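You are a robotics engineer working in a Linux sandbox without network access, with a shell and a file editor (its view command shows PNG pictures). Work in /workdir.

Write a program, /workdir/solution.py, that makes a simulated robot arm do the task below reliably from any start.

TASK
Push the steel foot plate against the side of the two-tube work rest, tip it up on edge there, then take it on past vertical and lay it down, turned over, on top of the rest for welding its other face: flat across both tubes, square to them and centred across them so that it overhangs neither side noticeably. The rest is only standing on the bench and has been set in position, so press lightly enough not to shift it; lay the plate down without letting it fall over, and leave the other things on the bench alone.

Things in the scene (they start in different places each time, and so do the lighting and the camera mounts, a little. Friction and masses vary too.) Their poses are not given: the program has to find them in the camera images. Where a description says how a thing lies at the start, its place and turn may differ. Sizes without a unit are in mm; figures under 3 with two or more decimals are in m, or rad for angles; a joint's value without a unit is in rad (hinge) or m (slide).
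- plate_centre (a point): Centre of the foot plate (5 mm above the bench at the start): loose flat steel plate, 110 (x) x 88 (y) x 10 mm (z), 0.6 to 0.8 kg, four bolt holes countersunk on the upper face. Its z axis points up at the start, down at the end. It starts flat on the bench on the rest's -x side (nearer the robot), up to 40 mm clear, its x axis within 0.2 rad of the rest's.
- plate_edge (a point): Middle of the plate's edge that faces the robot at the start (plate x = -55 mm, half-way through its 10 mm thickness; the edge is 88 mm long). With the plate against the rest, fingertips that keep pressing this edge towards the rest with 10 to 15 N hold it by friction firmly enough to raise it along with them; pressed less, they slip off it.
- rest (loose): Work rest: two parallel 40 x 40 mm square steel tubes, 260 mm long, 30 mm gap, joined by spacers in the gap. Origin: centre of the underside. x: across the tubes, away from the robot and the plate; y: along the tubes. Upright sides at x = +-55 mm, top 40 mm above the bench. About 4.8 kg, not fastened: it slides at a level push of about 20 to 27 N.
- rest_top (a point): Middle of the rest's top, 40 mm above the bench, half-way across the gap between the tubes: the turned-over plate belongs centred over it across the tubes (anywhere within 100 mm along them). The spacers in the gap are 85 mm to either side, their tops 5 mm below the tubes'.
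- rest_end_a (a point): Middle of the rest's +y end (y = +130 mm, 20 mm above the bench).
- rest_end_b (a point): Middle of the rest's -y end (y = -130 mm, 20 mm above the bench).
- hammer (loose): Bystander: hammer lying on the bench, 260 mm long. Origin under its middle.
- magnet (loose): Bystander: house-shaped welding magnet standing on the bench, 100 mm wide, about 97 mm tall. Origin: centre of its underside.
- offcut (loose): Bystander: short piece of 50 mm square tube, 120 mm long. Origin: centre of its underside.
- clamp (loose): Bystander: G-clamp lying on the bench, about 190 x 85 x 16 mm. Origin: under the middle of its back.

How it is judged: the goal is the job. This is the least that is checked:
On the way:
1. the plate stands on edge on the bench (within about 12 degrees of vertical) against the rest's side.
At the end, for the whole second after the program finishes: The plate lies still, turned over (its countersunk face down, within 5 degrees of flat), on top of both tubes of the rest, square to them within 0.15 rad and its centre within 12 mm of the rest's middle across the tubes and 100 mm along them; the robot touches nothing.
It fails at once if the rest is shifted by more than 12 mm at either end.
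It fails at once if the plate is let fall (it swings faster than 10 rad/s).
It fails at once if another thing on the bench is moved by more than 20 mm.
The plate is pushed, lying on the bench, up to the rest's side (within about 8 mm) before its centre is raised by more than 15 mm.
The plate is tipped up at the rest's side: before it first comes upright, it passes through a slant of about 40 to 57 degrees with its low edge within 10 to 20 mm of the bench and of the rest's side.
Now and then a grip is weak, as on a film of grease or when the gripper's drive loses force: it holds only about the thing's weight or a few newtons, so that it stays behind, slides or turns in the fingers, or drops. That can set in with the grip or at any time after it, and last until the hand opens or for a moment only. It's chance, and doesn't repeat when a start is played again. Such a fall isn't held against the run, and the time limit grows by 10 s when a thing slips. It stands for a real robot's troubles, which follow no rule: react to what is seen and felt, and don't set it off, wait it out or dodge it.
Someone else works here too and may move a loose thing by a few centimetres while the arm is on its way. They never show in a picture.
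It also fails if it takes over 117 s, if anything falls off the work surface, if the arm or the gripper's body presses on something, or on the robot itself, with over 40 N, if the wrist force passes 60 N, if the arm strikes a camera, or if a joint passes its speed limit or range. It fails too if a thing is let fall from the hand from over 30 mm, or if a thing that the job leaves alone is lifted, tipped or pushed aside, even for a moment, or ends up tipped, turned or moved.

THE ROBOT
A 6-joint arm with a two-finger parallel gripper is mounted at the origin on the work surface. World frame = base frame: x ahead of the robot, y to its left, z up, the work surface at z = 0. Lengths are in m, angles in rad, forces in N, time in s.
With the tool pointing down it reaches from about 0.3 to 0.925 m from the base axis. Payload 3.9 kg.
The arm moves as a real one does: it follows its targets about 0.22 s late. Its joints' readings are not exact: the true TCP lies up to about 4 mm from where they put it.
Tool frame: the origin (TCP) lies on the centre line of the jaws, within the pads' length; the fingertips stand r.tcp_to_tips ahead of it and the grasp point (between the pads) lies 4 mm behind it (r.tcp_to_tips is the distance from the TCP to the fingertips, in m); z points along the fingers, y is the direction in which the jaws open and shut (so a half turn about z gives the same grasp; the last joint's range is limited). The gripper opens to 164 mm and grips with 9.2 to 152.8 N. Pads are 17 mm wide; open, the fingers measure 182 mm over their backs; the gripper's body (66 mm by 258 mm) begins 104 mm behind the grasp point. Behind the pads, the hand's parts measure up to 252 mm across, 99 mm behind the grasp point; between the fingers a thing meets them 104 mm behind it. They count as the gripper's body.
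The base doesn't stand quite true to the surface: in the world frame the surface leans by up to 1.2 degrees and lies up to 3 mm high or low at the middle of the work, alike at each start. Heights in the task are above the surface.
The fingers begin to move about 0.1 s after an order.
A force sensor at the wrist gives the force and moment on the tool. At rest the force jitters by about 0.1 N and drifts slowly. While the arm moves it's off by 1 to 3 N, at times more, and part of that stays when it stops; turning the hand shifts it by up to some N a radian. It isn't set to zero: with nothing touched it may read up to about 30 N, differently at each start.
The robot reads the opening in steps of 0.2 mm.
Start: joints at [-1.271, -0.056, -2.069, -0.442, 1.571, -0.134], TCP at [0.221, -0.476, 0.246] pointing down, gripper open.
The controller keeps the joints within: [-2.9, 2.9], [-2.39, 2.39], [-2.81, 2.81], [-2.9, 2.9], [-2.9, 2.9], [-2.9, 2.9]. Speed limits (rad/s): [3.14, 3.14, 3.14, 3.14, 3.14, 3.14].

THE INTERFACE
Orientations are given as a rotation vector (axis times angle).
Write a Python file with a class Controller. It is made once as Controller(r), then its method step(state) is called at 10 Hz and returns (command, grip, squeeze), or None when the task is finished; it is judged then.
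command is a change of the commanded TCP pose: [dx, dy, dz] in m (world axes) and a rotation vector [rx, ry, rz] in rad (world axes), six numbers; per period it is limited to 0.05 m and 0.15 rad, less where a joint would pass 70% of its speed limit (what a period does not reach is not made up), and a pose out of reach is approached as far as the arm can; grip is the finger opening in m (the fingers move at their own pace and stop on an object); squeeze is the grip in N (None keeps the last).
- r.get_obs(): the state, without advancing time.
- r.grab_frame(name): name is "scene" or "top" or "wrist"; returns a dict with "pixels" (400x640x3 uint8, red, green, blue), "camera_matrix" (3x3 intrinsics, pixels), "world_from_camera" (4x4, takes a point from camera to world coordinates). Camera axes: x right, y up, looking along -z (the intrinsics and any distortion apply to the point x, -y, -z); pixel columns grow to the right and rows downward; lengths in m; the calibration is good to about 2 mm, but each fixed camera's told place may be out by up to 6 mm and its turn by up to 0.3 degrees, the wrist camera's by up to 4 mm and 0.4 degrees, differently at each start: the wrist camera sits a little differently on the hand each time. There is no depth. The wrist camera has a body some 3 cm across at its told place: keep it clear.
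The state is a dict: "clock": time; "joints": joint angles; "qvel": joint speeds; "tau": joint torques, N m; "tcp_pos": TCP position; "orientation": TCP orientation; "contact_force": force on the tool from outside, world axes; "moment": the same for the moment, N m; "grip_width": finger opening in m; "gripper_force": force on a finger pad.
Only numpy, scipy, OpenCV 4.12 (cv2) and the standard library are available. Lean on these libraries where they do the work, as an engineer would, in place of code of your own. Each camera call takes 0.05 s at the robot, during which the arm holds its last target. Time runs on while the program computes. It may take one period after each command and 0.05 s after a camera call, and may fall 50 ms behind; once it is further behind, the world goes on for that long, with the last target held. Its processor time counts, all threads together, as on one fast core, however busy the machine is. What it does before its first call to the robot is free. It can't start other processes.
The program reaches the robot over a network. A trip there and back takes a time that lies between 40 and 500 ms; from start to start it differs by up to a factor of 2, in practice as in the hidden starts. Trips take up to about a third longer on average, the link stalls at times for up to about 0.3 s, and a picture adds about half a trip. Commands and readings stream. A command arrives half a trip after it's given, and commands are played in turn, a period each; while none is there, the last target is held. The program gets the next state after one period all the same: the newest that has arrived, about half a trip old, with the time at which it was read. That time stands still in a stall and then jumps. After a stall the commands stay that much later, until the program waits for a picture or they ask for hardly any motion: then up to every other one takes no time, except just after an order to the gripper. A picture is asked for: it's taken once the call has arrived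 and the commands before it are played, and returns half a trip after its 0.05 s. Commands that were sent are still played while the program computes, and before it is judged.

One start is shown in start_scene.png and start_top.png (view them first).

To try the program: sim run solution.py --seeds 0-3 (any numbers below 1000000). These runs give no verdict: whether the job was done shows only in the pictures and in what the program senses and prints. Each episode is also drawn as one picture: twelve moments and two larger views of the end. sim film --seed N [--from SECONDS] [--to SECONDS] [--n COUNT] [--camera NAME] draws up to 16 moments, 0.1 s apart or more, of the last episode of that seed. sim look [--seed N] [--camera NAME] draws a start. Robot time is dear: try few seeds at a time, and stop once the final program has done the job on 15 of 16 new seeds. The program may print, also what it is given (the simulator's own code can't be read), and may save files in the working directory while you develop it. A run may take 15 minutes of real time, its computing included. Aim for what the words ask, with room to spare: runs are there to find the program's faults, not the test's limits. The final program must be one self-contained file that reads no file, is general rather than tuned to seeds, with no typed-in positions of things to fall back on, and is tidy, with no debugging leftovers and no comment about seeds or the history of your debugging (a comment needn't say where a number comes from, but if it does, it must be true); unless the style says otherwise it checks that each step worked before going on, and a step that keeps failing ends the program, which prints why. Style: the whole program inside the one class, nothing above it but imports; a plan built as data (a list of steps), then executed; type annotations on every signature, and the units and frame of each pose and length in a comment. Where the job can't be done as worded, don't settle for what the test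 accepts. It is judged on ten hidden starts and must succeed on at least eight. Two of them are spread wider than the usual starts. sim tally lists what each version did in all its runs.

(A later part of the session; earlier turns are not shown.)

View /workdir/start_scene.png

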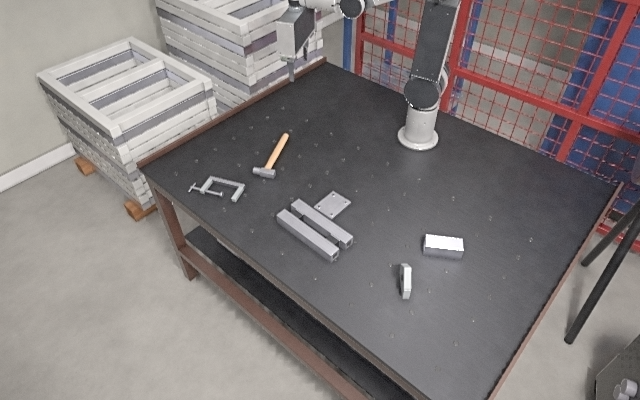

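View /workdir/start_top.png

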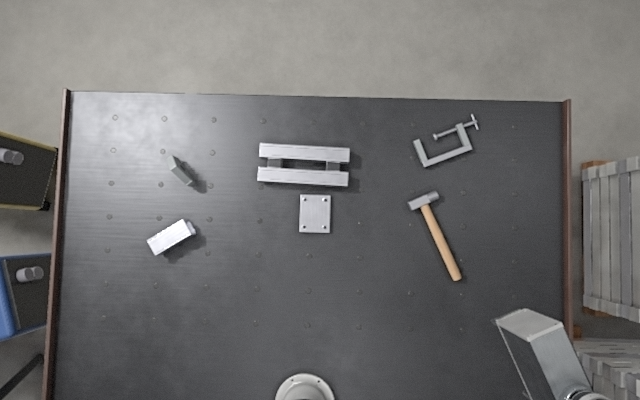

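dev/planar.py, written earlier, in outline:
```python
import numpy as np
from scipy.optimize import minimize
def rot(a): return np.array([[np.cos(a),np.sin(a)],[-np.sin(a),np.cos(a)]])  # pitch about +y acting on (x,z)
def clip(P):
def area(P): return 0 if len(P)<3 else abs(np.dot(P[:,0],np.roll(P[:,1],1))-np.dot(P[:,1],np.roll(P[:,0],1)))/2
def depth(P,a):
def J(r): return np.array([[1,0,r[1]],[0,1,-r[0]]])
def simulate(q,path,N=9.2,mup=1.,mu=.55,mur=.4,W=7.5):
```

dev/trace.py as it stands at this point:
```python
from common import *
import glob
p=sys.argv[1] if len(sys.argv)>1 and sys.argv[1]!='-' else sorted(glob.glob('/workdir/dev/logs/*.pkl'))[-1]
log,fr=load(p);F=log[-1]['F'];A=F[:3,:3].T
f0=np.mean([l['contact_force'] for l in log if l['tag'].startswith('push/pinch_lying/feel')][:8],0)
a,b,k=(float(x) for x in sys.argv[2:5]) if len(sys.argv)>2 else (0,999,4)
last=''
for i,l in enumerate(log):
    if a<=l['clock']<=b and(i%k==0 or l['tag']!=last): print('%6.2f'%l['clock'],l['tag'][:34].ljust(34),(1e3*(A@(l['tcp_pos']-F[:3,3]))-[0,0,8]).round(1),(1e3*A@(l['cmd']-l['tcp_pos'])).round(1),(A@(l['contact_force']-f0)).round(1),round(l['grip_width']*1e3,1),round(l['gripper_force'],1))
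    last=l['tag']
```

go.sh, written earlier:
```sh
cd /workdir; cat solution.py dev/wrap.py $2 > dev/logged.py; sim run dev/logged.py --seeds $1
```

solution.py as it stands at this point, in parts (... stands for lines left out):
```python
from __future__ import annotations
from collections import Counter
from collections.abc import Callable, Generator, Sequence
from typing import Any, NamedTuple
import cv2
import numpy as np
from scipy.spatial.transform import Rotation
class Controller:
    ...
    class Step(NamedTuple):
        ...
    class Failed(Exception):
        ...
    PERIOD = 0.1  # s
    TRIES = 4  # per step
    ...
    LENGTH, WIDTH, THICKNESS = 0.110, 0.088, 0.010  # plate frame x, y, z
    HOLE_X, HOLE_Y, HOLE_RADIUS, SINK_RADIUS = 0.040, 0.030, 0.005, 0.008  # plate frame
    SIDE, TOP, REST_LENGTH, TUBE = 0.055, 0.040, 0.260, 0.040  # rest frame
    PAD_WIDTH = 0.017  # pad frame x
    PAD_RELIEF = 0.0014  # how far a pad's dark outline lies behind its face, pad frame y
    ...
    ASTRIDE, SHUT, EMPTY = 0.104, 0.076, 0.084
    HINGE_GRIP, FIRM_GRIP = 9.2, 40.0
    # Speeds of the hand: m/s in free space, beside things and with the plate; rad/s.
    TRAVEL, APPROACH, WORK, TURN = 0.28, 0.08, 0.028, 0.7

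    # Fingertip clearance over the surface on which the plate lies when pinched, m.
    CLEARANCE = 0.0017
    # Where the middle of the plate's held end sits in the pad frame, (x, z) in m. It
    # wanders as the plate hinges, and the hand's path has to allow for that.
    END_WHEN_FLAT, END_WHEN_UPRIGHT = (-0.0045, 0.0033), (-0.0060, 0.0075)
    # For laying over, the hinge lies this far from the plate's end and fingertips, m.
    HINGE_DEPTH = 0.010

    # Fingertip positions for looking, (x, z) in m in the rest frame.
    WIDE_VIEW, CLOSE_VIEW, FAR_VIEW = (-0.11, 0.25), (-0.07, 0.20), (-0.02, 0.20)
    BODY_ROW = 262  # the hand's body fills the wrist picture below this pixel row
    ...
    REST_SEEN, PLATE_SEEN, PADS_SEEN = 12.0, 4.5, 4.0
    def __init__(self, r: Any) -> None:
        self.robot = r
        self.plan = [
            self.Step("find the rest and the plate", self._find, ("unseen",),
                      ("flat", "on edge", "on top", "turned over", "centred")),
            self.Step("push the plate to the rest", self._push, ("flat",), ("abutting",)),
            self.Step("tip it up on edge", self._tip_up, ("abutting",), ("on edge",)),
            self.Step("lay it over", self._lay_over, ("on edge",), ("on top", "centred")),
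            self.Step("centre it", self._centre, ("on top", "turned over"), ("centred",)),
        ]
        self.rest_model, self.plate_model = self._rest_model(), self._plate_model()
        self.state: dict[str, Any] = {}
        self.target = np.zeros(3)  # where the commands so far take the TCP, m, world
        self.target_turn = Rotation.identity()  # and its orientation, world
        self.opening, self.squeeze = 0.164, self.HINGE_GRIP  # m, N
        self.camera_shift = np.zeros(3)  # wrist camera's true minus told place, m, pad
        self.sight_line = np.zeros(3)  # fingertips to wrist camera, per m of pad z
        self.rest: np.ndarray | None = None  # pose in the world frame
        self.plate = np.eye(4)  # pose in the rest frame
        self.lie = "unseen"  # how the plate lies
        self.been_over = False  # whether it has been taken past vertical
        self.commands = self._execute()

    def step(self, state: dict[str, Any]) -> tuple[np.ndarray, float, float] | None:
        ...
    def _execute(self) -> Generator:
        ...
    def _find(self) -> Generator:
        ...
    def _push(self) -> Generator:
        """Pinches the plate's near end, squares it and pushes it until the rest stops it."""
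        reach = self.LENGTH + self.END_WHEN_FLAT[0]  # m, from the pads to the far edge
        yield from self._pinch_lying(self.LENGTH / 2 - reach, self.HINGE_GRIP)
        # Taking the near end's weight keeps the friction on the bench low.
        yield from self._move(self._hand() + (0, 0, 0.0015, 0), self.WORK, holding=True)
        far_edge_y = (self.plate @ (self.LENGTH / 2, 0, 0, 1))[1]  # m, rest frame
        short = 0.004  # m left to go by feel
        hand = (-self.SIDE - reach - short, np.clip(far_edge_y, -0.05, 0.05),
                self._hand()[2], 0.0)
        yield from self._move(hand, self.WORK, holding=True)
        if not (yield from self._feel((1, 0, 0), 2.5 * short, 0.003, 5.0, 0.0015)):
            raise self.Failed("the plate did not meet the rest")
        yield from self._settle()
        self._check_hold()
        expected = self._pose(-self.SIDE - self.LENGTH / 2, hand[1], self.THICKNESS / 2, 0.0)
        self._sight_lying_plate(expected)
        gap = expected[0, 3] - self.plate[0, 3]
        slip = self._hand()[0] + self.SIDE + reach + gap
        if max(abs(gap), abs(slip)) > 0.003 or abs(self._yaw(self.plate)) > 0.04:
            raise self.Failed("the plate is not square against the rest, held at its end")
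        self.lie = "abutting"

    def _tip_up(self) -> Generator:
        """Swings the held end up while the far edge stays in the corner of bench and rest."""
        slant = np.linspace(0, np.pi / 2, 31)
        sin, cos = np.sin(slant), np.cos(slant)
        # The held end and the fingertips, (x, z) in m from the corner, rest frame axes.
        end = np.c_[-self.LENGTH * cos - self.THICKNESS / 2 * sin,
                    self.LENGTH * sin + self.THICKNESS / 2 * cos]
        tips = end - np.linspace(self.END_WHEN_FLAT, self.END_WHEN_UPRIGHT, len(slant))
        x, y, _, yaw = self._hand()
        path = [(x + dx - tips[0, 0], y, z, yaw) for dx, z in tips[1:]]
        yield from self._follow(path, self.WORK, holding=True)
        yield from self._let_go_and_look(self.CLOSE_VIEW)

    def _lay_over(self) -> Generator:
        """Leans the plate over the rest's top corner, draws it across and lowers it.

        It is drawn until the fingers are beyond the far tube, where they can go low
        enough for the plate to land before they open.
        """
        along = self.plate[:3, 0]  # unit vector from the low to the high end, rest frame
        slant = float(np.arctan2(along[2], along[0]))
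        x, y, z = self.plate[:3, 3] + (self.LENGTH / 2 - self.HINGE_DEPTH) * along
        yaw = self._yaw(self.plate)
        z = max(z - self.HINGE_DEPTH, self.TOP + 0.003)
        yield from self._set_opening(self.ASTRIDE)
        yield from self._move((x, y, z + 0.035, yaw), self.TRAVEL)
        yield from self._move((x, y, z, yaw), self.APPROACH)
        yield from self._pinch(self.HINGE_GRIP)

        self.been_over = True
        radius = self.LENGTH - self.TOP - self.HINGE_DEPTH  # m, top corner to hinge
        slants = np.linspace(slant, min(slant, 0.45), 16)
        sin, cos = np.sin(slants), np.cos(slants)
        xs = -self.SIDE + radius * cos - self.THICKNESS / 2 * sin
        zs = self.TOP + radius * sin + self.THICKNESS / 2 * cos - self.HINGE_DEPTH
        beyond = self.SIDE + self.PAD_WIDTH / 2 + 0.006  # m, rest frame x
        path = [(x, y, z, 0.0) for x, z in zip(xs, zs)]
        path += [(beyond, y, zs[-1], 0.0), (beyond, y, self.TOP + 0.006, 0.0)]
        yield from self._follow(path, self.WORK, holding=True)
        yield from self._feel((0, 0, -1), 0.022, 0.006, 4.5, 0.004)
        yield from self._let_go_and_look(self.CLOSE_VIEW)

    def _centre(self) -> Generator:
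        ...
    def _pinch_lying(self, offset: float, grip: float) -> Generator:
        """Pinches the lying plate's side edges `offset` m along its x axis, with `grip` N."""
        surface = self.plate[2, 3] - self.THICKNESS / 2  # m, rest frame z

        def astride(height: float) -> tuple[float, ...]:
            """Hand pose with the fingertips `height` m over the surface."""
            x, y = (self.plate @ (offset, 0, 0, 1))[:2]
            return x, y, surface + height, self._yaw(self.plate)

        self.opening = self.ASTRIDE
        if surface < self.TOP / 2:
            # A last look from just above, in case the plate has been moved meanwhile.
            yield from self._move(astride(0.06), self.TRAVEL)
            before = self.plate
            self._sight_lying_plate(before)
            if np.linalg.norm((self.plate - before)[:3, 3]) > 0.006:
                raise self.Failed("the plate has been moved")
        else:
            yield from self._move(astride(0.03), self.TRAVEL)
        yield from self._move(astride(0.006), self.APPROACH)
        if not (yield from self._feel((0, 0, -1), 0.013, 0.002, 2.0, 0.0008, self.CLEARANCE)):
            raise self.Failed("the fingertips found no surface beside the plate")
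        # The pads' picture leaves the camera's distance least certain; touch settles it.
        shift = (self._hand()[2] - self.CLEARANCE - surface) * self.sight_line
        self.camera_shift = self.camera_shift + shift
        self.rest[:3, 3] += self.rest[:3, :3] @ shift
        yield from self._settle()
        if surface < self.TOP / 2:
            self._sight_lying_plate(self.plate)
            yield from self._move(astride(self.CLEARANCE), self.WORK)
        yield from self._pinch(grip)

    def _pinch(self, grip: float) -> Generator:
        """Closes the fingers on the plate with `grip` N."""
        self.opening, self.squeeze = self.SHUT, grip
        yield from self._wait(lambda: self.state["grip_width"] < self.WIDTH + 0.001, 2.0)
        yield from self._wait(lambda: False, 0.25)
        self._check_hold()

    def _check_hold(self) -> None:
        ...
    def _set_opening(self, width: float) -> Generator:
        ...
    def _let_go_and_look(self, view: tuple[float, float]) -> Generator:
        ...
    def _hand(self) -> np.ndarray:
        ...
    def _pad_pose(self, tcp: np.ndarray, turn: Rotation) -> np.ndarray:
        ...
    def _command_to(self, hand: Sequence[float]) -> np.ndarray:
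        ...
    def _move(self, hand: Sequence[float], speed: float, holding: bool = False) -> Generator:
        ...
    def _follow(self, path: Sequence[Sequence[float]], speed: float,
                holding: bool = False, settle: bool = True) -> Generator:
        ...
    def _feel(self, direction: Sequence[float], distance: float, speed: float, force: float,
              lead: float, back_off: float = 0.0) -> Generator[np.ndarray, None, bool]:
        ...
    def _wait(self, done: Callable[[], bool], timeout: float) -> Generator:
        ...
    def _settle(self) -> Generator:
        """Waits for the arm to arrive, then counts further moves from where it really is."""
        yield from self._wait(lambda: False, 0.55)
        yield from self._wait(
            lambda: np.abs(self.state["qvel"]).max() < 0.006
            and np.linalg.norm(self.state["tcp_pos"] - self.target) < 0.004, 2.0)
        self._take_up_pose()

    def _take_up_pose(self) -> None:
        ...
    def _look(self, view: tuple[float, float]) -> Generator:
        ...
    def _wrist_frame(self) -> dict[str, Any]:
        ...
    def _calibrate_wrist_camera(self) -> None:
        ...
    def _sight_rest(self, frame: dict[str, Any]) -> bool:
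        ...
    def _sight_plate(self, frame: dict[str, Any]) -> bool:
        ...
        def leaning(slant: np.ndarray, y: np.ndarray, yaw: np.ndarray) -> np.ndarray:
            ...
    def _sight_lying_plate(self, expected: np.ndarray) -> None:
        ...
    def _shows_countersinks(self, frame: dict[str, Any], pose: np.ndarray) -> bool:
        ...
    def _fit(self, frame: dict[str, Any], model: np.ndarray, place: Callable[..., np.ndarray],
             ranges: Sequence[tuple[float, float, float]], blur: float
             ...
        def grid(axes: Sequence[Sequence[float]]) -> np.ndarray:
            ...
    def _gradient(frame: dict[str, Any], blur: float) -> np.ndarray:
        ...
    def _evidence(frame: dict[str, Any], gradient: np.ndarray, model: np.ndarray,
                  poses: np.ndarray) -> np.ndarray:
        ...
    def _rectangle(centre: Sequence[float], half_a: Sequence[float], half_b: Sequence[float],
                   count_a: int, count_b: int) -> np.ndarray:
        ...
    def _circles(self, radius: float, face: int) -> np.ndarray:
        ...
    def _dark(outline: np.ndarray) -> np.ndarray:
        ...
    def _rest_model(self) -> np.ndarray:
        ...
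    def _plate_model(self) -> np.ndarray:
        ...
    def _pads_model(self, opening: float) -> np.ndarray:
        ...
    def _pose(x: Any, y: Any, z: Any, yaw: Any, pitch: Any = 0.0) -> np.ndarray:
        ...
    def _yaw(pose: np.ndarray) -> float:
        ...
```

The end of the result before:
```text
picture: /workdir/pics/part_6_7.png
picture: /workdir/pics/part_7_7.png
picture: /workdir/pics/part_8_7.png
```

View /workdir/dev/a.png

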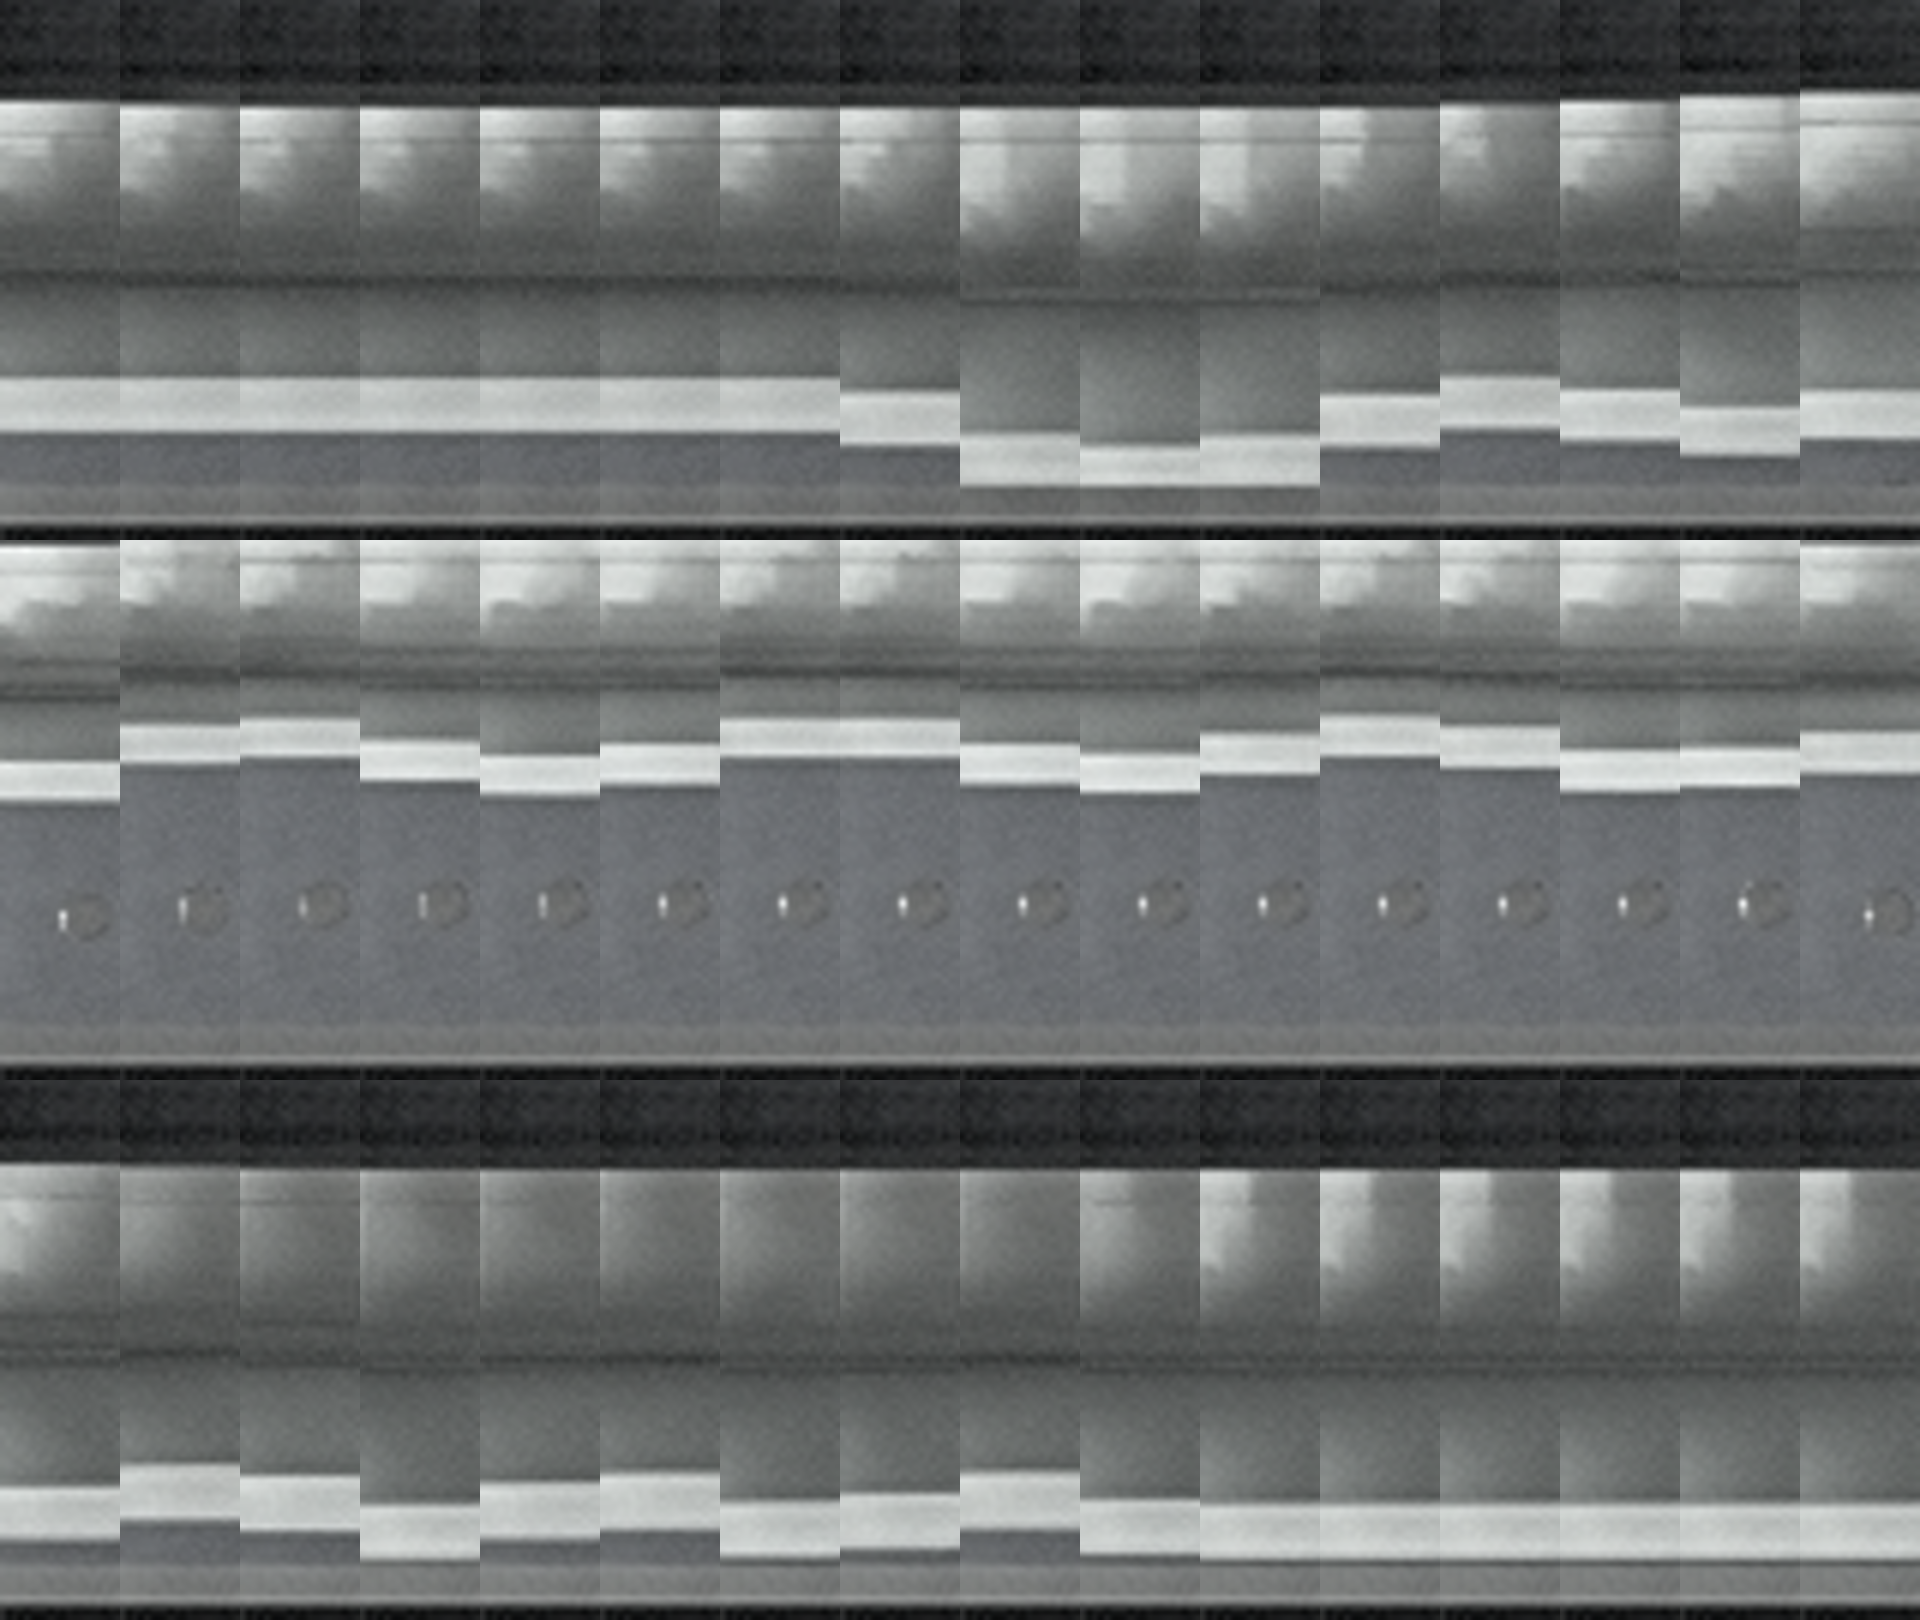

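```bash
cd /workdir && cat > dev/opt5.py <<'E'
import sys;sys.path.insert(0,'dev')
from planar import *
from multiprocessing import Pool
np.set_printoptions(precision=1,suppress=True,linewidth=150)
def line(W):
    W=np.array(W,float);d=np.r_[0,np.cumsum(np.linalg.norm(np.diff(W,axis=0),axis=1))];t=np.r_[np.arange(0,d[-1],1.5),d[-1]]
    return np.c_[np.interp(t,d,W[:,0]),np.interp(t,d,W[:,1]),0*t]
def one(a):
    ex,x1,z1,D,dr=a
    th=np.linspace(0,np.pi/2,31);tips=np.c_[-110*np.cos(th)-5*np.sin(th),110*np.sin(th)+5*np.cos(th)]-np.linspace((ex,3.3),(x1,z1),31)
    b=10;ph=np.linspace(np.pi/2,.45,16)[1:];rr=70-D+b+dr*np.linspace(0,1,15)
    W=np.c_[rr*np.cos(ph)-5*np.sin(ph),40+rr*np.sin(ph)+5*np.cos(ph)-b]
    W=np.vstack([tips,[tips[-1,0],110-D],W,[124.5,W[-1,1]],[124.5,20]]);P=line(W);s='%s\n'%(a,)
    i=np.argmax(P[:,0]>=tips[-1,0]-.01)
    for kw,d in(({},(0,0)),(dict(mup=.7,W=8,mu=.7,mur=.6),(-1,1)),(dict(mup=1.2,W=6,mu=.4,mur=.6),(1,-1)),(dict(mup=.8,W=8,mu=.5,mur=.5),(1.5,.5))):
        o=simulate([-55,5,0],P+[*d,0],**kw);ok=o[:,2]>np.pi-.01;k=np.argmax(ok) if ok.any() else len(o)-2;F=np.convolve(o[:,6],np.ones(4)/4)
        s+='   up: ang %.0f cx %.1f end %s depth %.1f F %.1f | lay: depth %.1f F %.1f lands z %.1f end %s\n'%(np.degrees(o[i,2]),o[i,0],o[i,4:6],o[:i,8].min(),F[:i].max(),o[i+8:k,8].min(),F[i:k].max(),P[k+1,1],o[k,4:6])
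    return s
if __name__=='__main__':
    print(''.join(Pool(4).map(one,[(ex,x1,z1,D,dr) for ex,x1,z1 in((-4.5,-4.5,8),(-2.5,-2.5,7.5),(-1,-1,7)) for D,dr in((16,0),(20,0),(20,-4),(24,-4))])))
E
OMP_NUM_THREADS=1 python3 dev/opt5.py
```

```text
(-4.5, -4.5, 8, 16, 0)
   up: ang 90 cx -5.4 end [-5.4  9.4] depth 7.9 F 11.2 | lay: depth 2.2 F 13.0 lands z 32.8 end [-6.3 12.1]
   up: ang 89 cx -5.9 end [-5.5  8.4] depth 6.8 F 11.6 | lay: depth 2.5 F 11.6 lands z 32.8 end [-6.  11.1]
   up: ang 90 cx -5.0 end [-5.6 10.3] depth 8.9 F 10.0 | lay: depth 2.4 F 11.9 lands z 32.8 end [-6.2 13.6]
   up: ang 89 cx -5.8 end [-7.6  8.9] depth 7.4 F 10.0 | lay: depth 2.5 F 10.2 lands z 31.3 end [-6.  13.4]
(-4.5, -4.5, 8, 20, 0)
   up: ang 90 cx -5.4 end [-5.4  9.4] depth 7.9 F 11.2 | lay: depth 2.5 F 11.9 lands z 28.4 end [-6.1 16.4]
   up: ang 89 cx -5.9 end [-5.5  8.4] depth 6.8 F 11.6 | lay: depth 1.5 F 10.6 lands z 29.9 end [-7.  14.9]
   up: ang 90 cx -5.0 end [-5.6 10.3] depth 8.9 F 10.0 | lay: depth 2.7 F 10.4 lands z 28.4 end [-5.9 18.1]
   up: ang 89 cx -5.8 end [-7.6  8.9] depth 7.4 F 10.0 | lay: depth 2.5 F 8.6 lands z 26.9 end [-6.  17.7]
(-4.5, -4.5, 8, 20, -4)
   up: ang 90 cx -5.4 end [-5.4  9.4] depth 7.9 F 11.2 | lay: depth 2.5 F 15.3 lands z 27.9 end [-6.1 18.1]
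   up: ang 89 cx -5.9 end [-5.5  8.4] depth 6.8 F 11.6 | lay: depth 1.7 F 12.6 lands z 27.9 end [-6.9 16.9]
   up: ang 90 cx -5.0 end [-5.6 10.3] depth 8.9 F 10.0 | lay: depth 2.5 F 12.3 lands z 26.4 end [-6.1 19.3]
   up: ang 89 cx -5.8 end [-7.6  8.9] depth 7.4 F 10.0 | lay: depth 2.4 F 11.6 lands z 24.9 end [-6.1 19.1]
(-4.5, -4.5, 8, 24, -4)
   up: ang 90 cx -5.4 end [-5.4  9.4] depth 7.9 F 11.2 | lay: depth 2.6 F 15.8 lands z 22.3 end [-5.9 22.8]
   up: ang 89 cx -5.9 end [-5.5  8.4] depth 6.8 F 11.6 | lay: depth 3.1 F 12.6 lands z 22.3 end [-5.4 22.2]
   up: ang 90 cx -5.0 end [-5.6 10.3] depth 8.9 F 10.0 | lay: depth 2.8 F 13.0 lands z 22.3 end [-5.8 24. ]
   up: ang 89 cx -5.8 end [-7.6  8.9] depth 7.4 F 10.0 | lay: depth 2.5 F 11.8 lands z 20.8 end [-6.  23.5]
(-2.5, -2.5, 7.5, 16, 0)
   up: ang 90 cx -5.0 end [-2.6 10. ] depth 7.4 F 8.2 | lay: depth 9.9 F 11.3 lands z 38.6 end [1.3 6.1]
   up: ang 89 cx -5.8 end [-3.2  9.1] depth 6.5 F 8.5 | lay: depth 5.7 F 8.5 lands z 37.1 end [-2.8  6.4]
   up: ang 91 cx -4.8 end [-2.7 11. ] depth 8.4 F 7.1 | lay: depth 9.5 F 9.9 lands z 37.1 end [0.9 9. ]
   up: ang 89 cx -5.6 end [-5.2  9.6] depth 7.0 F 9.2 | lay: depth 2.4 F 8.4 lands z 34.1 end [-6.1 10.8]
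(-2.5, -2.5, 7.5, 20, 0)
   up: ang 90 cx -5.0 end [-2.6 10. ] depth 7.4 F 8.2 | lay: depth 8.0 F 13.5 lands z 34.0 end [-0.6 11. ]
   up: ang 89 cx -5.8 end [-3.2  9.1] depth 6.5 F 8.5 | lay: depth 6.1 F 10.0 lands z 32.5 end [-2.4 11.4]
   up: ang 91 cx -4.8 end [-2.7 11. ] depth 8.4 F 7.1 | lay: depth 7.5 F 11.7 lands z 32.5 end [-1.1 13.8]
   up: ang 89 cx -5.6 end [-5.2  9.6] depth 7.0 F 9.2 | lay: depth 2.6 F 9.0 lands z 29.5 end [-6.  14.9]
(-2.5, -2.5, 7.5, 20, -4)
   up: ang 90 cx -5.0 end [-2.6 10. ] depth 7.4 F 8.2 | lay: depth 6.0 F 14.9 lands z 32.0 end [-2.6 13.6]
   up: ang 89 cx -5.8 end [-3.2  9.1] depth 6.5 F 8.5 | lay: depth 5.3 F 12.3 lands z 30.5 end [-3.2 13.6]
   up: ang 91 cx -4.8 end [-2.7 11. ] depth 8.4 F 7.1 | lay: depth 6.4 F 12.2 lands z 30.5 end [-2.2 15.3]
   up: ang 89 cx -5.6 end [-5.2  9.6] depth 7.0 F 9.2 | lay: depth 2.6 F 11.2 lands z 29.0 end [-6.  16.4]
(-2.5, -2.5, 7.5, 24, -4)
   up: ang 90 cx -5.0 end [-2.6 10. ] depth 7.4 F 8.2 | lay: depth 6.1 F 15.8 lands z 27.4 end [-2.5 18. ]
   up: ang 89 cx -5.8 end [-3.2  9.1] depth 6.5 F 8.5 | lay: depth 4.2 F 12.3 lands z 27.4 end [-4.3 17.4]
   up: ang 91 cx -4.8 end [-2.7 11. ] depth 8.4 F 7.1 | lay: depth 6.2 F 13.7 lands z 25.9 end [-2.4 19.6]
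   up: ang 89 cx -5.6 end [-5.2  9.6] depth 7.0 F 9.2 | lay: depth 2.8 F 11.3 lands z 24.4 end [-5.7 21. ]
(-1, -1, 7, 16, 0)
   up: ang 90 cx -4.9 end [-0.8  9.3] depth 6.9 F 7.7 | lay: depth 10.1 F 13.6 lands z 40.9 end [4.8 4.9]
   up: ang 89 cx -5.5 end [-1.   8.3] depth 6.0 F 7.3 | lay: depth 8.0 F 9.2 lands z 40.9 end [3.9 2.7]
   up: ang 91 cx -4.6 end [-0.5 10.2] depth 7.9 F 6.6 | lay: depth 10.4 F 12.2 lands z 40.9 end [6.1 5. ]
   up: ang 90 cx -5.3 end [-3.1  8.8] depth 6.5 F 7.0 | lay: depth 7.3 F 9.7 lands z 37.9 end [-1.3  6.7]
(-1, -1, 7, 20, 0)
   up: ang 90 cx -4.9 end [-0.8  9.3] depth 6.9 F 7.7 | lay: depth 11.8 F 12.5 lands z 39.3 end [6.3 6.5]
   up: ang 89 cx -5.5 end [-1.   8.3] depth 6.0 F 7.3 | lay: depth 10.3 F 10.2 lands z 39.3 end [6.5 5. ]
   up: ang 91 cx -4.6 end [-0.5 10.2] depth 7.9 F 6.6 | lay: depth 12.6 F 11.5 lands z 36.3 end [ 6.3 10.2]
   up: ang 90 cx -5.3 end [-3.1  8.8] depth 6.5 F 7.0 | lay: depth 6.9 F 9.9 lands z 34.8 end [-1.7 10.7]
(-1, -1, 7, 20, -4)
   up: ang 90 cx -4.9 end [-0.8  9.3] depth 6.9 F 7.7 | lay: depth 12.4 F 12.9 lands z 35.8 end [4.7 8.6]
   up: ang 89 cx -5.5 end [-1.   8.3] depth 6.0 F 7.3 | lay: depth 12.3 F 10.8 lands z 37.3 end [4.8 6.9]
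   up: ang 91 cx -4.6 end [-0.5 10.2] depth 7.9 F 6.6 | lay: depth 12.6 F 11.7 lands z 34.3 end [ 5.5 11.5]
   up: ang 90 cx -5.3 end [-3.1  8.8] depth 6.5 F 7.0 | lay: depth 5.5 F 10.3 lands z 31.3 end [-3.1 12.7]
(-1, -1, 7, 24, -4)
   up: ang 90 cx -4.9 end [-0.8  9.3] depth 6.9 F 7.7 | lay: depth 11.1 F 13.8 lands z 31.2 end [ 2.5 14.3]
   up: ang 89 cx -5.5 end [-1.   8.3] depth 6.0 F 7.3 | lay: depth 11.5 F 11.8 lands z 31.2 end [ 3.  12.3]
   up: ang 91 cx -4.6 end [-0.5 10.2] depth 7.9 F 6.6 | lay: depth 12.3 F 11.7 lands z 29.7 end [ 3.7 16.7]
   up: ang 90 cx -5.3 end [-3.1  8.8] depth 6.5 F 7.0 | lay: depth 5.3 F 10.9 lands z 28.2 end [-3.3 17.2]
```

```bash
cd /workdir && python3 - <<'E'
s=open('solution.py').read()
def rep(a,b):
    global s
    assert s.count(a)==1,(s.count(a),a)
    s=s.replace(a,b)
rep('''("abutting",), ("on edge",)),
            self.Step("lay it over", self._lay_over, ("on edge",), ("on top", "centred")),
''','''("abutting",), ("held up",)),
            self.Step("lay it over", self._lay_over, ("held up",), ("on top", "centred")),
''')
rep('''("on top", "turned over"), ("centred",)),
''','''("on top", "turned over"), ("centred",)),
            # Needed only if a slip leaves the plate standing or leaning on the rest.
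            self.Step("take hold of it again", self._regrip, ("on edge",), ("held up",)),
''')
rep("(-0.0045, 0.0033), (-0.0060, 0.0075)","(-0.001, 0.0033), (-0.001, 0.0075)")
rep('''        """Swings the held end up while the far edge stays in the corner of bench and rest."""
''','''        """Swings the held end up while the far edge stays in the corner of bench and rest.

        The plate would rock if let go on its edge, so the pads slide down it for a
        deeper hold without opening.
        """
''')
rep('''        yield from self._follow(path, self.WORK, holding=True)
        yield from self._let_go_and_look(self.CLOSE_VIEW)

    def _lay_over''','''        path.append((path[-1][0], y, self.LENGTH - 2 * self.HINGE_DEPTH, yaw))
        yield from self._follow(path, self.WORK, holding=True)
        if (self.state["contact_force"] - self.unloaded)[2] < -3.0:
            raise self.Failed("the plate hangs in the hand instead of standing")
        self.plate = self._pose(-self.SIDE - self.THICKNESS / 2, y, self.LENGTH / 2, 0.0,
                                -np.pi / 2)
        self.lie = "held up"

    def _regrip(self) -> Generator:
        """Pinches the high end of the standing or leaning plate."""
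        x, y, z = (self.plate @ (self.LENGTH / 2 - self.HINGE_DEPTH, 0, 0, 1))[:3]
        z, yaw = max(z - self.HINGE_DEPTH, self.TOP + 0.003), self._yaw(self.plate)
        yield from self._set_opening(self.ASTRIDE)
        yield from self._move((x, y, z + 0.035, yaw), self.TRAVEL)
        yield from self._move((x, y, z, yaw), self.APPROACH)
        yield from self._pinch(self.HINGE_GRIP)
        self.lie = "held up"

    def _lay_over''')
a=s.index("        along = self.plate[:3, 0]");b=s.index("        self.been_over = True")
s=s[:a]+'''        slant = float(np.arcsin(min(self.plate[2, 0], 1.0)))  # rad from level
        y = self._hand()[1]
'''+s[b:]
rep("slants = np.linspace(slant, min(slant, 0.45), 16)","slants = np.linspace(slant, min(slant, 0.45), 16)[1:]")
rep("(0, 0, -1), 0.022, 0.006, 4.5, 0.004","(0, 0, -1), 0.026, 0.006, 4.5, 0.004")
rep("astride(0.006)","astride(0.005)")
rep("0.013, 0.002, 2.0, 0.0008,","0.012, 0.0016, 2.0, 0.0006,")
rep("speed / 8","speed / 4")
rep('''        self.opening, self.squeeze = self.SHUT, grip
''','''        self.unloaded = np.array(self.state["contact_force"])
        self.opening, self.squeeze = self.SHUT, grip
''')
rep('''        self.camera_shift = np.zeros(3)''','''        self.unloaded = np.zeros(3)  # wrist force just before the last pinch, N, world
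        self.camera_shift = np.zeros(3)''')
rep('''        """Waits for the arm to arrive, then counts further moves from where it really is."""
''','''        """Waits for the arm to arrive; if unloaded, counts on from where it really is."""
''')
rep('''< 0.006
            and np.linalg.norm(self.state["tcp_pos"] - self.target) < 0.004, 2.0)
        self._take_up_pose()''','''< 0.004
            and np.linalg.norm(self.state["tcp_pos"] - self.target) < 0.006, 2.0)
        if self.opening != self.SHUT:
            self._take_up_pose()''')
rep('''        if not (yield from self._feel((1, 0, 0), 2.5 * short, 0.003, 5.0, 0.0015)):''','''        if not (yield from self._feel((1, 0, 0), 2.5 * short, 0.003, 5.0, 0.0018, 0.0003)):''')
open('solution.py','w').write(s)
E
bash dev/go.sh 2,3; python3 dev/trace.py - 14 42 3
```

```text
seed 2: ran (61.23 s, 1.02 s of it while the program computed)
  peaks (forces smoothed over 0.04 s; joint_speed as a share of its limit): {'wrist_N': 17.5, 'joint_speed': 0.33}
  printed:
    log /workdir/dev/logs/1799226444493.pkl
          [look 3.9] flat plate [-133.2   22.8    5. ] yaw -0.179 slant 0 rest [618.7  -5.9  -1.1] 0.084 cam [3.7 0.8 0.4] ev [10.5, 30.6, 29.6, 34.8, 4.5, 4.4, 4.6, 'ring 4.0']
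      3.9 s  done: find the rest and the plate
          [near 6.5] flat plate [-132.7   23.8    5. ] yaw -0.178 slant 0 rest [618.7  -5.9  -1.1] 0.084 cam [3.7 0.8 0.4] ev [33.6]
          [near 14.3] flat plate [-132.4   24.4    5. ] yaw -0.178 slant 0 rest [618.2  -6.   -2.7] 0.084 cam [ 3.2  0.7 -1.2] ev [33.1]
          [near 23.3] flat plate [-109.1   15.     5. ] yaw -0.003 slant 0 rest [618.2  -6.   -2.7] 0.084 cam [ 3.2  0.7 -1.2] ev [29.9]
     23.3 s  done: push the plate to the rest
     30.9 s  done: tip it up on edge
          [look 43.8] on top plate [12.4 13.3 45. ] yaw -0.002 slant 0 rest [618.3  -5.6  -2.9] 0.084 cam [ 3.2  0.7 -1.2] ev [22.2, -1.9, 28.7, -1.1, 3.8, 'ring -4.9']
     43.8 s  done: lay it over
          [look 59.2] centred plate [ 0.4 12.1 45. ] yaw -0.004 slant 0 rest [618.7  -5.5  -1.4] 0.084 cam [ 3.5  0.8 -0.4] ev [22.8, -1.8, 30.4, -1.0, 4.4, 'ring -4.4']
     59.2 s  done: centre it
    Finished: the plate is +0.4 mm off centre and -0.004 rad off square.
seed 3: ran (57.48 s, 1.12 s of it while the program computed)
  peaks (forces smoothed over 0.04 s; joint_speed as a share of its limit): {'wrist_N': 17.25, 'joint_speed': 0.32}
  printed:
    log /workdir/dev/logs/1799226444492.pkl
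          [look 3.5] flat plate [-146.2   -6.7    5. ] yaw -0.136 slant 0 rest [ 655.2 -112.9   -3.3] -0.316 cam [ 0.2 -0.3 -2.3] ev [9.9, 30.7, 29.7, 34.9, 4.1, 3.8, 3.2, 'ring 2.8']
      3.5 s  done: find the rest and the plate
          [near 6.0] flat plate [-145.1   -6.3    5. ] yaw -0.136 slant 0 rest [ 655.2 -112.9   -3.3] -0.316 cam [ 0.2 -0.3 -2.3] ev [33.7]
          [near 12.1] flat plate [-144.9   -6.2    5. ] yaw -0.137 slant 0 rest [ 655.3 -112.9   -2.9] -0.316 cam [ 0.4 -0.3 -2. ] ev [32.9]
          [near 20.4] flat plate [-109.7  -13.4    5. ] yaw -0.001 slant 0 rest [ 655.3 -112.9   -2.9] -0.316 cam [ 0.4 -0.3 -2. ] ev [29.2]
     20.4 s  done: push the plate to the rest
     27.9 s  done: tip it up on edge
          [look 40.1] on top plate [ 12.6 -14.   45. ] yaw 0.002 slant 0 rest [ 655.2 -112.7   -2.4] -0.320 cam [ 0.4 -0.3 -2. ] ev [22.5, -1.7, 28.5, -2.5, 3.1, 'ring -4.7']
     40.1 s  done: lay it over
          [look 55.5] centred plate [  0.4 -14.1  45. ] yaw -0.002 slant 0 rest [ 655.3 -112.7   -1.8] -0.318 cam [ 0.3 -0.3 -2.2] ev [24.7, -2.4, 30.6, -2.2, 3.8, 'ring -4.5']
     55.5 s  done: centre it
    Finished: the plate is +0.4 mm off centre and -0.002 rad off square.
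seed 2 drawn, picture: /workdir/pics/film_6_2.png
seed 3 drawn, picture: /workdir/pics/film_6_3.png
2 run
 14.10 push/pinch_lying/settle/wait       [-186.8   33.2   -0.3] [ 0.8 -0.1  0.7] [ 0.4 -0.2 -0.1] 103.9 0.0
 14.32 push/pinch_lying/move/follow       [-186.3   33.     0.1] [0.  0.1 0.1] [ 0.3  0.3 -0.3] 103.9 0.0
 14.78 push/pinch_lying/move/follow       [-186.1   33.     0.3] [-0.1  0.4  0. ] [ 0.2  0.1 -0.4] 103.9 0.0
 14.97 push/pinch_lying/move/follow/settl [-186.1   33.     0.3] [-0.1  0.6  0.1] [ 0.3 -0.2 -0.2] 103.9 0.0
 15.08 push/pinch_lying/move/follow/settl [-186.1   33.     0.3] [-0.1  0.6  0.1] [ 0.1  0.1 -0.2] 103.9 0.0
 15.38 push/pinch_lying/move/follow/settl [-185.9   33.3    0.4] [-0.2  0.2 -0. ] [ 0.2  0.5 -0.2] 103.9 0.0
 15.58 push/pinch_lying/pinch/wait        [-185.8   33.5    0.5] [0. 0. 0.] [0.3 0.3 0.1] 103.9 0.0
 15.68 push/pinch_lying/pinch/wait        [-185.8   33.5    0.6] [-0. -0. -0.] [0.4 0.3 0.1] 103.9 0.0
 15.97 push/pinch_lying/pinch/wait        [-185.8   33.5    0.6] [-0.1 -0.  -0.1] [ 0.1  0.3 -0.1] 99.0 0.0
 16.29 push/pinch_lying/pinch/wait        [-185.8   33.4    0.6] [-0.  0. -0.] [-0.3 -0.6 -0.9] 87.8 9.2
 16.38 push/move/follow                   [-185.8   33.4    0.6] [-0.   0.   0.3] [-0.2 -0.8 -1.3] 87.8 9.2
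 16.59 push/move/follow                   [-185.8   33.4    0.6] [-0.   0.   1.5] [-0.1 -0.7 -0.7] 87.8 9.2
 16.67 push/move/follow/settle/wait       [-185.8   33.4    0.6] [-0.   0.   1.5] [-0.3 -0.9 -1. ] 87.8 9.2
 16.79 push/move/follow/settle/wait       [-185.8   33.5    0.7] [-0.   0.   1.3] [-0.  -1.1 -3.5] 87.8 9.2
 17.18 push/move/follow/settle/wait       [-186.3   33.7    1.8] [ 0.4 -0.3  0.2] [ 1.1 -0.4 -4. ] 87.8 9.2
 17.38 push/move/follow                   [-186.3   33.7    1.8] [ 1.  -0.9  0.2] [ 0.3  0.2 -3.7] 87.8 9.2
 17.48 push/move/follow                   [-186.3   33.7    1.8] [ 2.  -2.   0.2] [-0.1  0.4 -3.9] 87.8 9.2
 17.79 push/move/follow                   [-186.1   33.7    1.9] [ 6.5 -7.2  0.1] [-1.9 -0.2 -3.7] 87.8 9.2
 18.08 push/move/follow                   [-183.2   31.3    2.4] [  8.4 -10.1  -0.4] [-1.5  0.7 -3.1] 87.8 9.2
 18.38 push/move/follow                   [-178.9   26.     2.2] [  8.7 -10.   -0.2] [-1.3  0.1 -3.3] 87.8 9.2
 18.69 push/move/follow/settle/wait       [-174.2   20.5    2.1] [ 5.6 -6.3 -0. ] [-1.3 -0.2 -3. ] 87.8 9.2
 18.97 push/move/follow/settle/wait       [-170.2   16.     2.1] [ 1.6 -1.8 -0. ] [-1.6  0.9 -3.8] 87.8 9.2
 19.28 push/move/follow/settle/wait       [-168.8   14.4    2. ] [ 0.2 -0.2 -0. ] [-2.   0.7 -3.7] 87.8 9.2
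 19.48 push/feel                          [-168.7   14.3    2. ] [ 0.4 -0.1 -0. ] [-1.9  0.6 -3.8] 87.8 9.2
 19.59 push/feel                          [-168.7   14.3    2. ] [ 0.7 -0.1  0. ] [-2.1  0.3 -3.8] 87.8 9.2
 19.89 push/feel                          [-168.6   14.3    2. ] [ 1.5 -0.1 -0. ] [-2.1  0.6 -4. ] 87.8 9.2
 20.17 push/feel                          [-168.    14.1    2. ] [1.8 0.1 0. ] [-2.   0.6 -3.8] 87.8 9.2
 20.49 push/feel                          [-167.1   13.9    2. ] [ 1.8  0.3 -0. ] [-1.9  0.6 -4.1] 87.8 9.2
 20.78 push/feel                          [-166.1   14.1    2.1] [ 1.7  0.1 -0. ] [-1.8 -0.1 -4.2] 87.8 9.2
 21.09 push/feel                          [-165.2   14.2    2. ] [ 1.7 -0.  -0. ] [-1.9  0.6 -4. ] 87.8 9.2
 21.38 push/feel                          [-164.4   14.3    2. ] [ 1.8 -0.1 -0. ] [-1.8  0.8 -4. ] 87.8 9.2
 21.68 push/feel                          [-163.5   14.2    2. ] [ 1.8 -0.  -0. ] [-1.8  0.3 -3.7] 87.8 9.2
 21.98 push/feel                          [-163.2   14.2    1.7] [ 2.  -0.   0.4] [-6.  -0.9 -3.4] 87.8 9.2
 22.28 push/settle/wait                   [-163.2   14.2    1.2] [-0.3  0.   0.8] [-9.3 -0.9 -3.2] 87.8 9.2
 22.58 push/settle/wait                   [-163.1   14.1    1.1] [-0.4  0.1  0.9] [-9.7 -1.4 -3.3] 87.8 9.2
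 22.89 push/settle/wait                   [-163.2   14.2    1.5] [-0.3  0.   0.5] [-3.7 -1.8 -3.5] 87.8 9.2
 23.19 push/settle/wait                   [-163.2   14.2    2.1] [-0.3 -0.  -0. ] [-2.  -2.  -3.4] 87.8 9.2
 23.28 tip_up/follow                      [-163.2   14.2    2.1] [-0.3 -0.   0.8] [-1.7 -1.9 -3.2] 87.8 9.2
 23.88 tip_up/follow                      [-163.3   14.3    2.2] [-0.2 -0.1  5.4] [ 0.5 -1.5 -3.2] 87.8 9.2
 24.19 tip_up/follow                      [-163.6   14.5    3.5] [ 0.6 -0.3 12.5] [ 1.6 -0.7 -3.6] 87.8 9.2
 24.50 tip_up/follow                      [-163.9   14.6   10. ] [ 2.1 -0.4 14.3] [ 1.1  0.4 -4. ] 87.8 9.2
 24.80 tip_up/follow                      [-162.7   14.3   18.4] [ 2.9 -0.1 14. ] [ 1.2  0.7 -4.5] 87.8 9.2
 25.06 tip_up/follow                      [-161.5   14.1   25.5] [ 4.3  0.1 14.9] [ 1.   0.3 -4.7] 87.8 9.2
 25.40 tip_up/follow                      [-159.4   14.2   33.9] [ 5.5  0.  14.2] [ 1.1  0.1 -4.6] 87.8 9.2
 25.70 tip_up/follow                      [-157.2   14.3   40.6] [ 7.3 -0.1 14.9] [ 0.7 -0.  -4.1] 87.8 9.2
 25.99 tip_up/follow                      [-154.    14.3   48. ] [ 8.6 -0.1 14.5] [ 1.4 -0.1 -4.8] 87.8 9.2
 26.27 tip_up/follow                      [-150.3   14.3   54.9] [10.2 -0.1 14.1] [ 0.4 -0.  -5. ] 87.8 9.2
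 26.60 tip_up/follow                      [-145.3   14.3   62.5] [11.  -0.1 12.6] [ 0.6 -0.3 -5.1] 87.8 9.2
 26.88 tip_up/follow                      [-140.4   14.3   68.7] [12.4 -0.1 11.9] [ 0.4 -0.5 -4.5] 87.8 9.2
 27.19 tip_up/follow                      [-134.4   14.3   74.9] [13.3 -0.1 10.6] [-0.6 -0.2 -4.1] 87.8 9.2
 27.50 tip_up/follow                      [-127.9   14.2   80.6] [14.  -0.   9.2] [-1.8 -0.1 -2.1] 87.8 9.2
 27.79 tip_up/follow                      [-121.2   14.2   85.4] [14.9 -0.   8. ] [-2.3 -0.  -0.8] 87.8 9.2
 28.09 tip_up/follow                      [-113.9   14.2   90.1] [15.4 -0.   6.2] [ 0.6  0.5 -5.6] 87.7 9.2
 28.36 tip_up/follow                      [-107.1   14.2   93.3] [16.7  0.   5.3] [-2.7  0.3  0.7] 87.7 9.2
 28.70 tip_up/follow                      [-98.1  14.1  96.6] [15.9  0.1  3.6] [-3.1 -0.4  4.6] 87.7 9.2
 29.00 tip_up/follow                      [-90.1  14.1  98.9] [16.2  0.1  2.3] [-3.   0.1  5.1] 87.8 9.2
 29.27 tip_up/follow                      [-82.7  14.2 100.4] [17.2  0.   1.1] [-2.4 -0.1  5. ] 87.8 9.2
 29.59 tip_up/follow                      [-73.7  14.2 101.5] [15.2  0.  -1.6] [-1.6  0.2  5.4] 87.8 9.2
 29.90 tip_up/follow                      [-65.   14.2 101.8] [  6.5   0.  -10.3] [-1.5  0.5  4.7] 87.8 9.2
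 30.20 tip_up/follow/settle/wait          [-58.4  14.2 100. ] [ -0.1  -0.  -11.4] [-3.1  1.5 13.5] 87.8 9.2
 30.50 tip_up/follow/settle/wait          [-55.9  14.3  94.3] [-2.6 -0.1 -5.6] [-0.9  2.1 13.6] 87.8 9.2
 30.63 tip_up/follow/settle/wait          [-55.7  14.3  92.4] [-2.8 -0.1 -3.7] [-1.   2.2 13.6] 87.8 9.2
 30.88 lay_over/follow                    [-55.6  14.3  91.4] [-2.  -0.1 -2.6] [ 0.   2.3 13.7] 87.8 9.2
 31.10 lay_over/follow                    [-55.5  14.3  91.4] [ 2.6 -0.1 -2.6] [-0.8  2.3 14.5] 87.8 9.2
 31.38 lay_over/follow                    [-55.6  14.3  91. ] [10.9 -0.1 -3.2] [ 0.1  0.4 14.1] 87.8 9.2
 31.70 lay_over/follow                    [-52.   14.3  89.4] [15.4 -0.1 -3.6] [-5.   0.5 10.4] 87.8 9.2
 32.00 lay_over/follow                    [-44.3  14.3  88.1] [15.4 -0.1 -5.4] [-3.3  0.1  5.6] 87.8 9.2
 32.30 lay_over/follow                    [-36.7  14.4  85.5] [15.  -0.2 -7.1] [-1.6  0.4  2.1] 87.8 9.2
 32.59 lay_over/follow                    [-30.   14.5  81.8] [14.8 -0.3 -8.5] [-2.8 -0.3 -2. ] 87.8 9.2
 32.90 lay_over/follow                    [-22.1  14.4  78. ] [ 12.6  -0.2 -10.7] [-2.9  1.1 -3.2] 87.8 9.2
 33.17 lay_over/follow                    [-15.7  14.3  73.7] [ 11.1  -0.1 -13.1] [-2.5  0.4 -2. ] 87.8 9.2
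 33.50 lay_over/follow                    [-9.3 14.2 67.4] [12.3 -0.  -8.1] [-2.   0.4 -0.5] 87.8 9.2
 33.79 lay_over/follow                    [-4.4 14.3 61.2] [15.7 -0.1 -1.9] [-1.9  0.4 -0.5] 87.8 9.2
 34.08 lay_over/follow                    [ 1.8 14.2 58.7] [17.9 -0.   0.6] [-4.6  0.2 -3.3] 87.8 9.2
 34.38 lay_over/follow                    [10.7 14.2 59. ] [17.3  0.1  0.3] [-4.9  0.3 -3.5] 87.8 9.2
 34.70 lay_over/follow                    [19.8 14.1 59.3] [16.6  0.1 -0. ] [-4.4  0.2 -4.5] 87.8 9.2
 35.00 lay_over/follow                    [28.1 14.2 59.3] [16.5  0.  -0. ] [-4.6  0.2 -3.3] 87.8 9.2
 35.30 lay_over/follow                    [36.5 14.3 59.3] [16.5 -0.1 -0. ] [-3.4  0.5 -4.1] 87.8 9.2
 35.59 lay_over/follow                    [44.5 14.3 59.3] [16.8 -0.1 -0. ] [-3.5  0.1 -4. ] 87.8 9.2
 35.89 lay_over/follow                    [53.1 14.3 59.5] [15.8 -0.1 -1. ] [-1.3  0.2 -3.5] 87.8 9.2
 36.19 lay_over/follow                    [61.2 14.3 59.4] [ 7.7 -0.1 -9.1] [-2.   0.5 -3.3] 87.8 9.2
 36.50 lay_over/follow                    [67.7 14.3 57.3] [  1.2  -0.1 -12.6] [-0.8 -0.  -3.3] 87.8 9.2
 36.58 lay_over/follow/settle/wait        [68.2 14.3 55.8] [  0.7  -0.1 -11.1] [-0.3  0.1 -3.1] 87.8 9.2
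 36.80 lay_over/follow/settle/wait        [69.7 14.3 50.8] [-0.8 -0.1 -6.1] [ 1.  1. -3.] 87.8 9.2
 37.09 lay_over/follow/settle/wait        [69.3 14.4 45.8] [-0.4 -0.2 -1.1] [ 2.6  0.1 -2.5] 87.8 9.2
 37.29 lay_over/feel                      [69.1 14.4 45. ] [-0.2 -0.2 -0.9] [ 2.4  0.1 -2.3] 87.8 9.2
 37.39 lay_over/feel                      [69.  14.4 44.9] [-0.1 -0.2 -1.4] [ 2.4  0.5 -2.2] 87.8 9.2
 37.59 lay_over/feel                      [68.9 14.4 44.7] [-0.  -0.2 -3.1] [ 2.4  0.5 -2.2] 87.8 9.2
 37.99 lay_over/feel                      [68.8 14.4 43.1] [ 0.1 -0.2 -3.2] [ 2.2  0.5 -2.2] 87.8 9.2
 38.27 lay_over/feel                      [68.8 14.3 41.8] [ 0.1 -0.1 -3.7] [ 2.   0.5 -2.5] 87.8 9.2
 38.60 lay_over/feel                      [68.8 14.3 39.9] [ 0.1 -0.1 -3.6] [ 2.2  0.8 -2.4] 87.8 9.2
 38.90 lay_over/feel                      [68.8 14.3 38.1] [ 0.1 -0.1 -3.6] [ 1.9  0.8 -2.4] 87.8 9.2
 39.19 lay_over/feel                      [68.8 14.3 36.4] [ 0.1 -0.1 -3.7] [ 2.1  0.7 -2.6] 87.8 9.2
 39.47 lay_over/feel                      [68.8 14.3 34.7] [ 0.1 -0.1 -3.8] [ 1.9  0.  -3. ] 87.8 9.2
 39.79 lay_over/feel                      [68.8 14.3 32.8] [ 0.1 -0.1 -3.7] [ 2.   0.2 -2.8] 87.8 9.2
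 40.08 lay_over/feel                      [68.8 14.3 31. ] [ 0.1 -0.1 -3.7] [ 1.5  0.3 -3. ] 87.8 9.2
 40.38 lay_over/feel                      [68.8 14.3 29.2] [ 0.1 -0.1 -3.7] [ 2.2  0.3 -3. ] 87.8 9.2
 40.69 lay_over/feel                      [69.  14.3 27.8] [-0.1 -0.1  0. ] [-7.5  2.2  9.2] 87.8 9.2
 40.80 lay_over/let_go_and_look/set_openi [69.2 14.3 27.6] [-0.3 -0.1  0.2] [-8.1  3.9 11.6] 87.8 9.2
 40.98 lay_over/let_go_and_look/set_openi [69.8 14.3 27. ] [-0.9 -0.1  0.8] [-6.   4.  12.6] 87.7 9.2
 41.28 lay_over/let_go_and_look/set_openi [69.  14.2 26.4] [-0.1 -0.   1.4] [-0.2  0.1 -0.5] 94.8 0.0
 41.40 lay_over/let_go_and_look/follow    [68.7 14.3 26.8] [ 0.2 -0.1 10.3] [-0.   0.3 -0. ] 103.2 0.0
 41.59 lay_over/let_go_and_look/follow    [68.6 14.3 27.3] [ 0.3 -0.1 55.9] [-0.   0.1 -0.5] 103.9 0.0
 41.90 lay_over/let_go_and_look/follow    [67.7 14.5 31.1] [  1.2  -0.3 107.6] [-0.7  0.5 -2. ] 103.9 0.0
 42.00 lay_over/let_go_and_look/look/move [67.9 14.4 41.8] [ -6.8  -0.2 100.2] [-0.5  0.4 -1.4] 103.9 0.0
```

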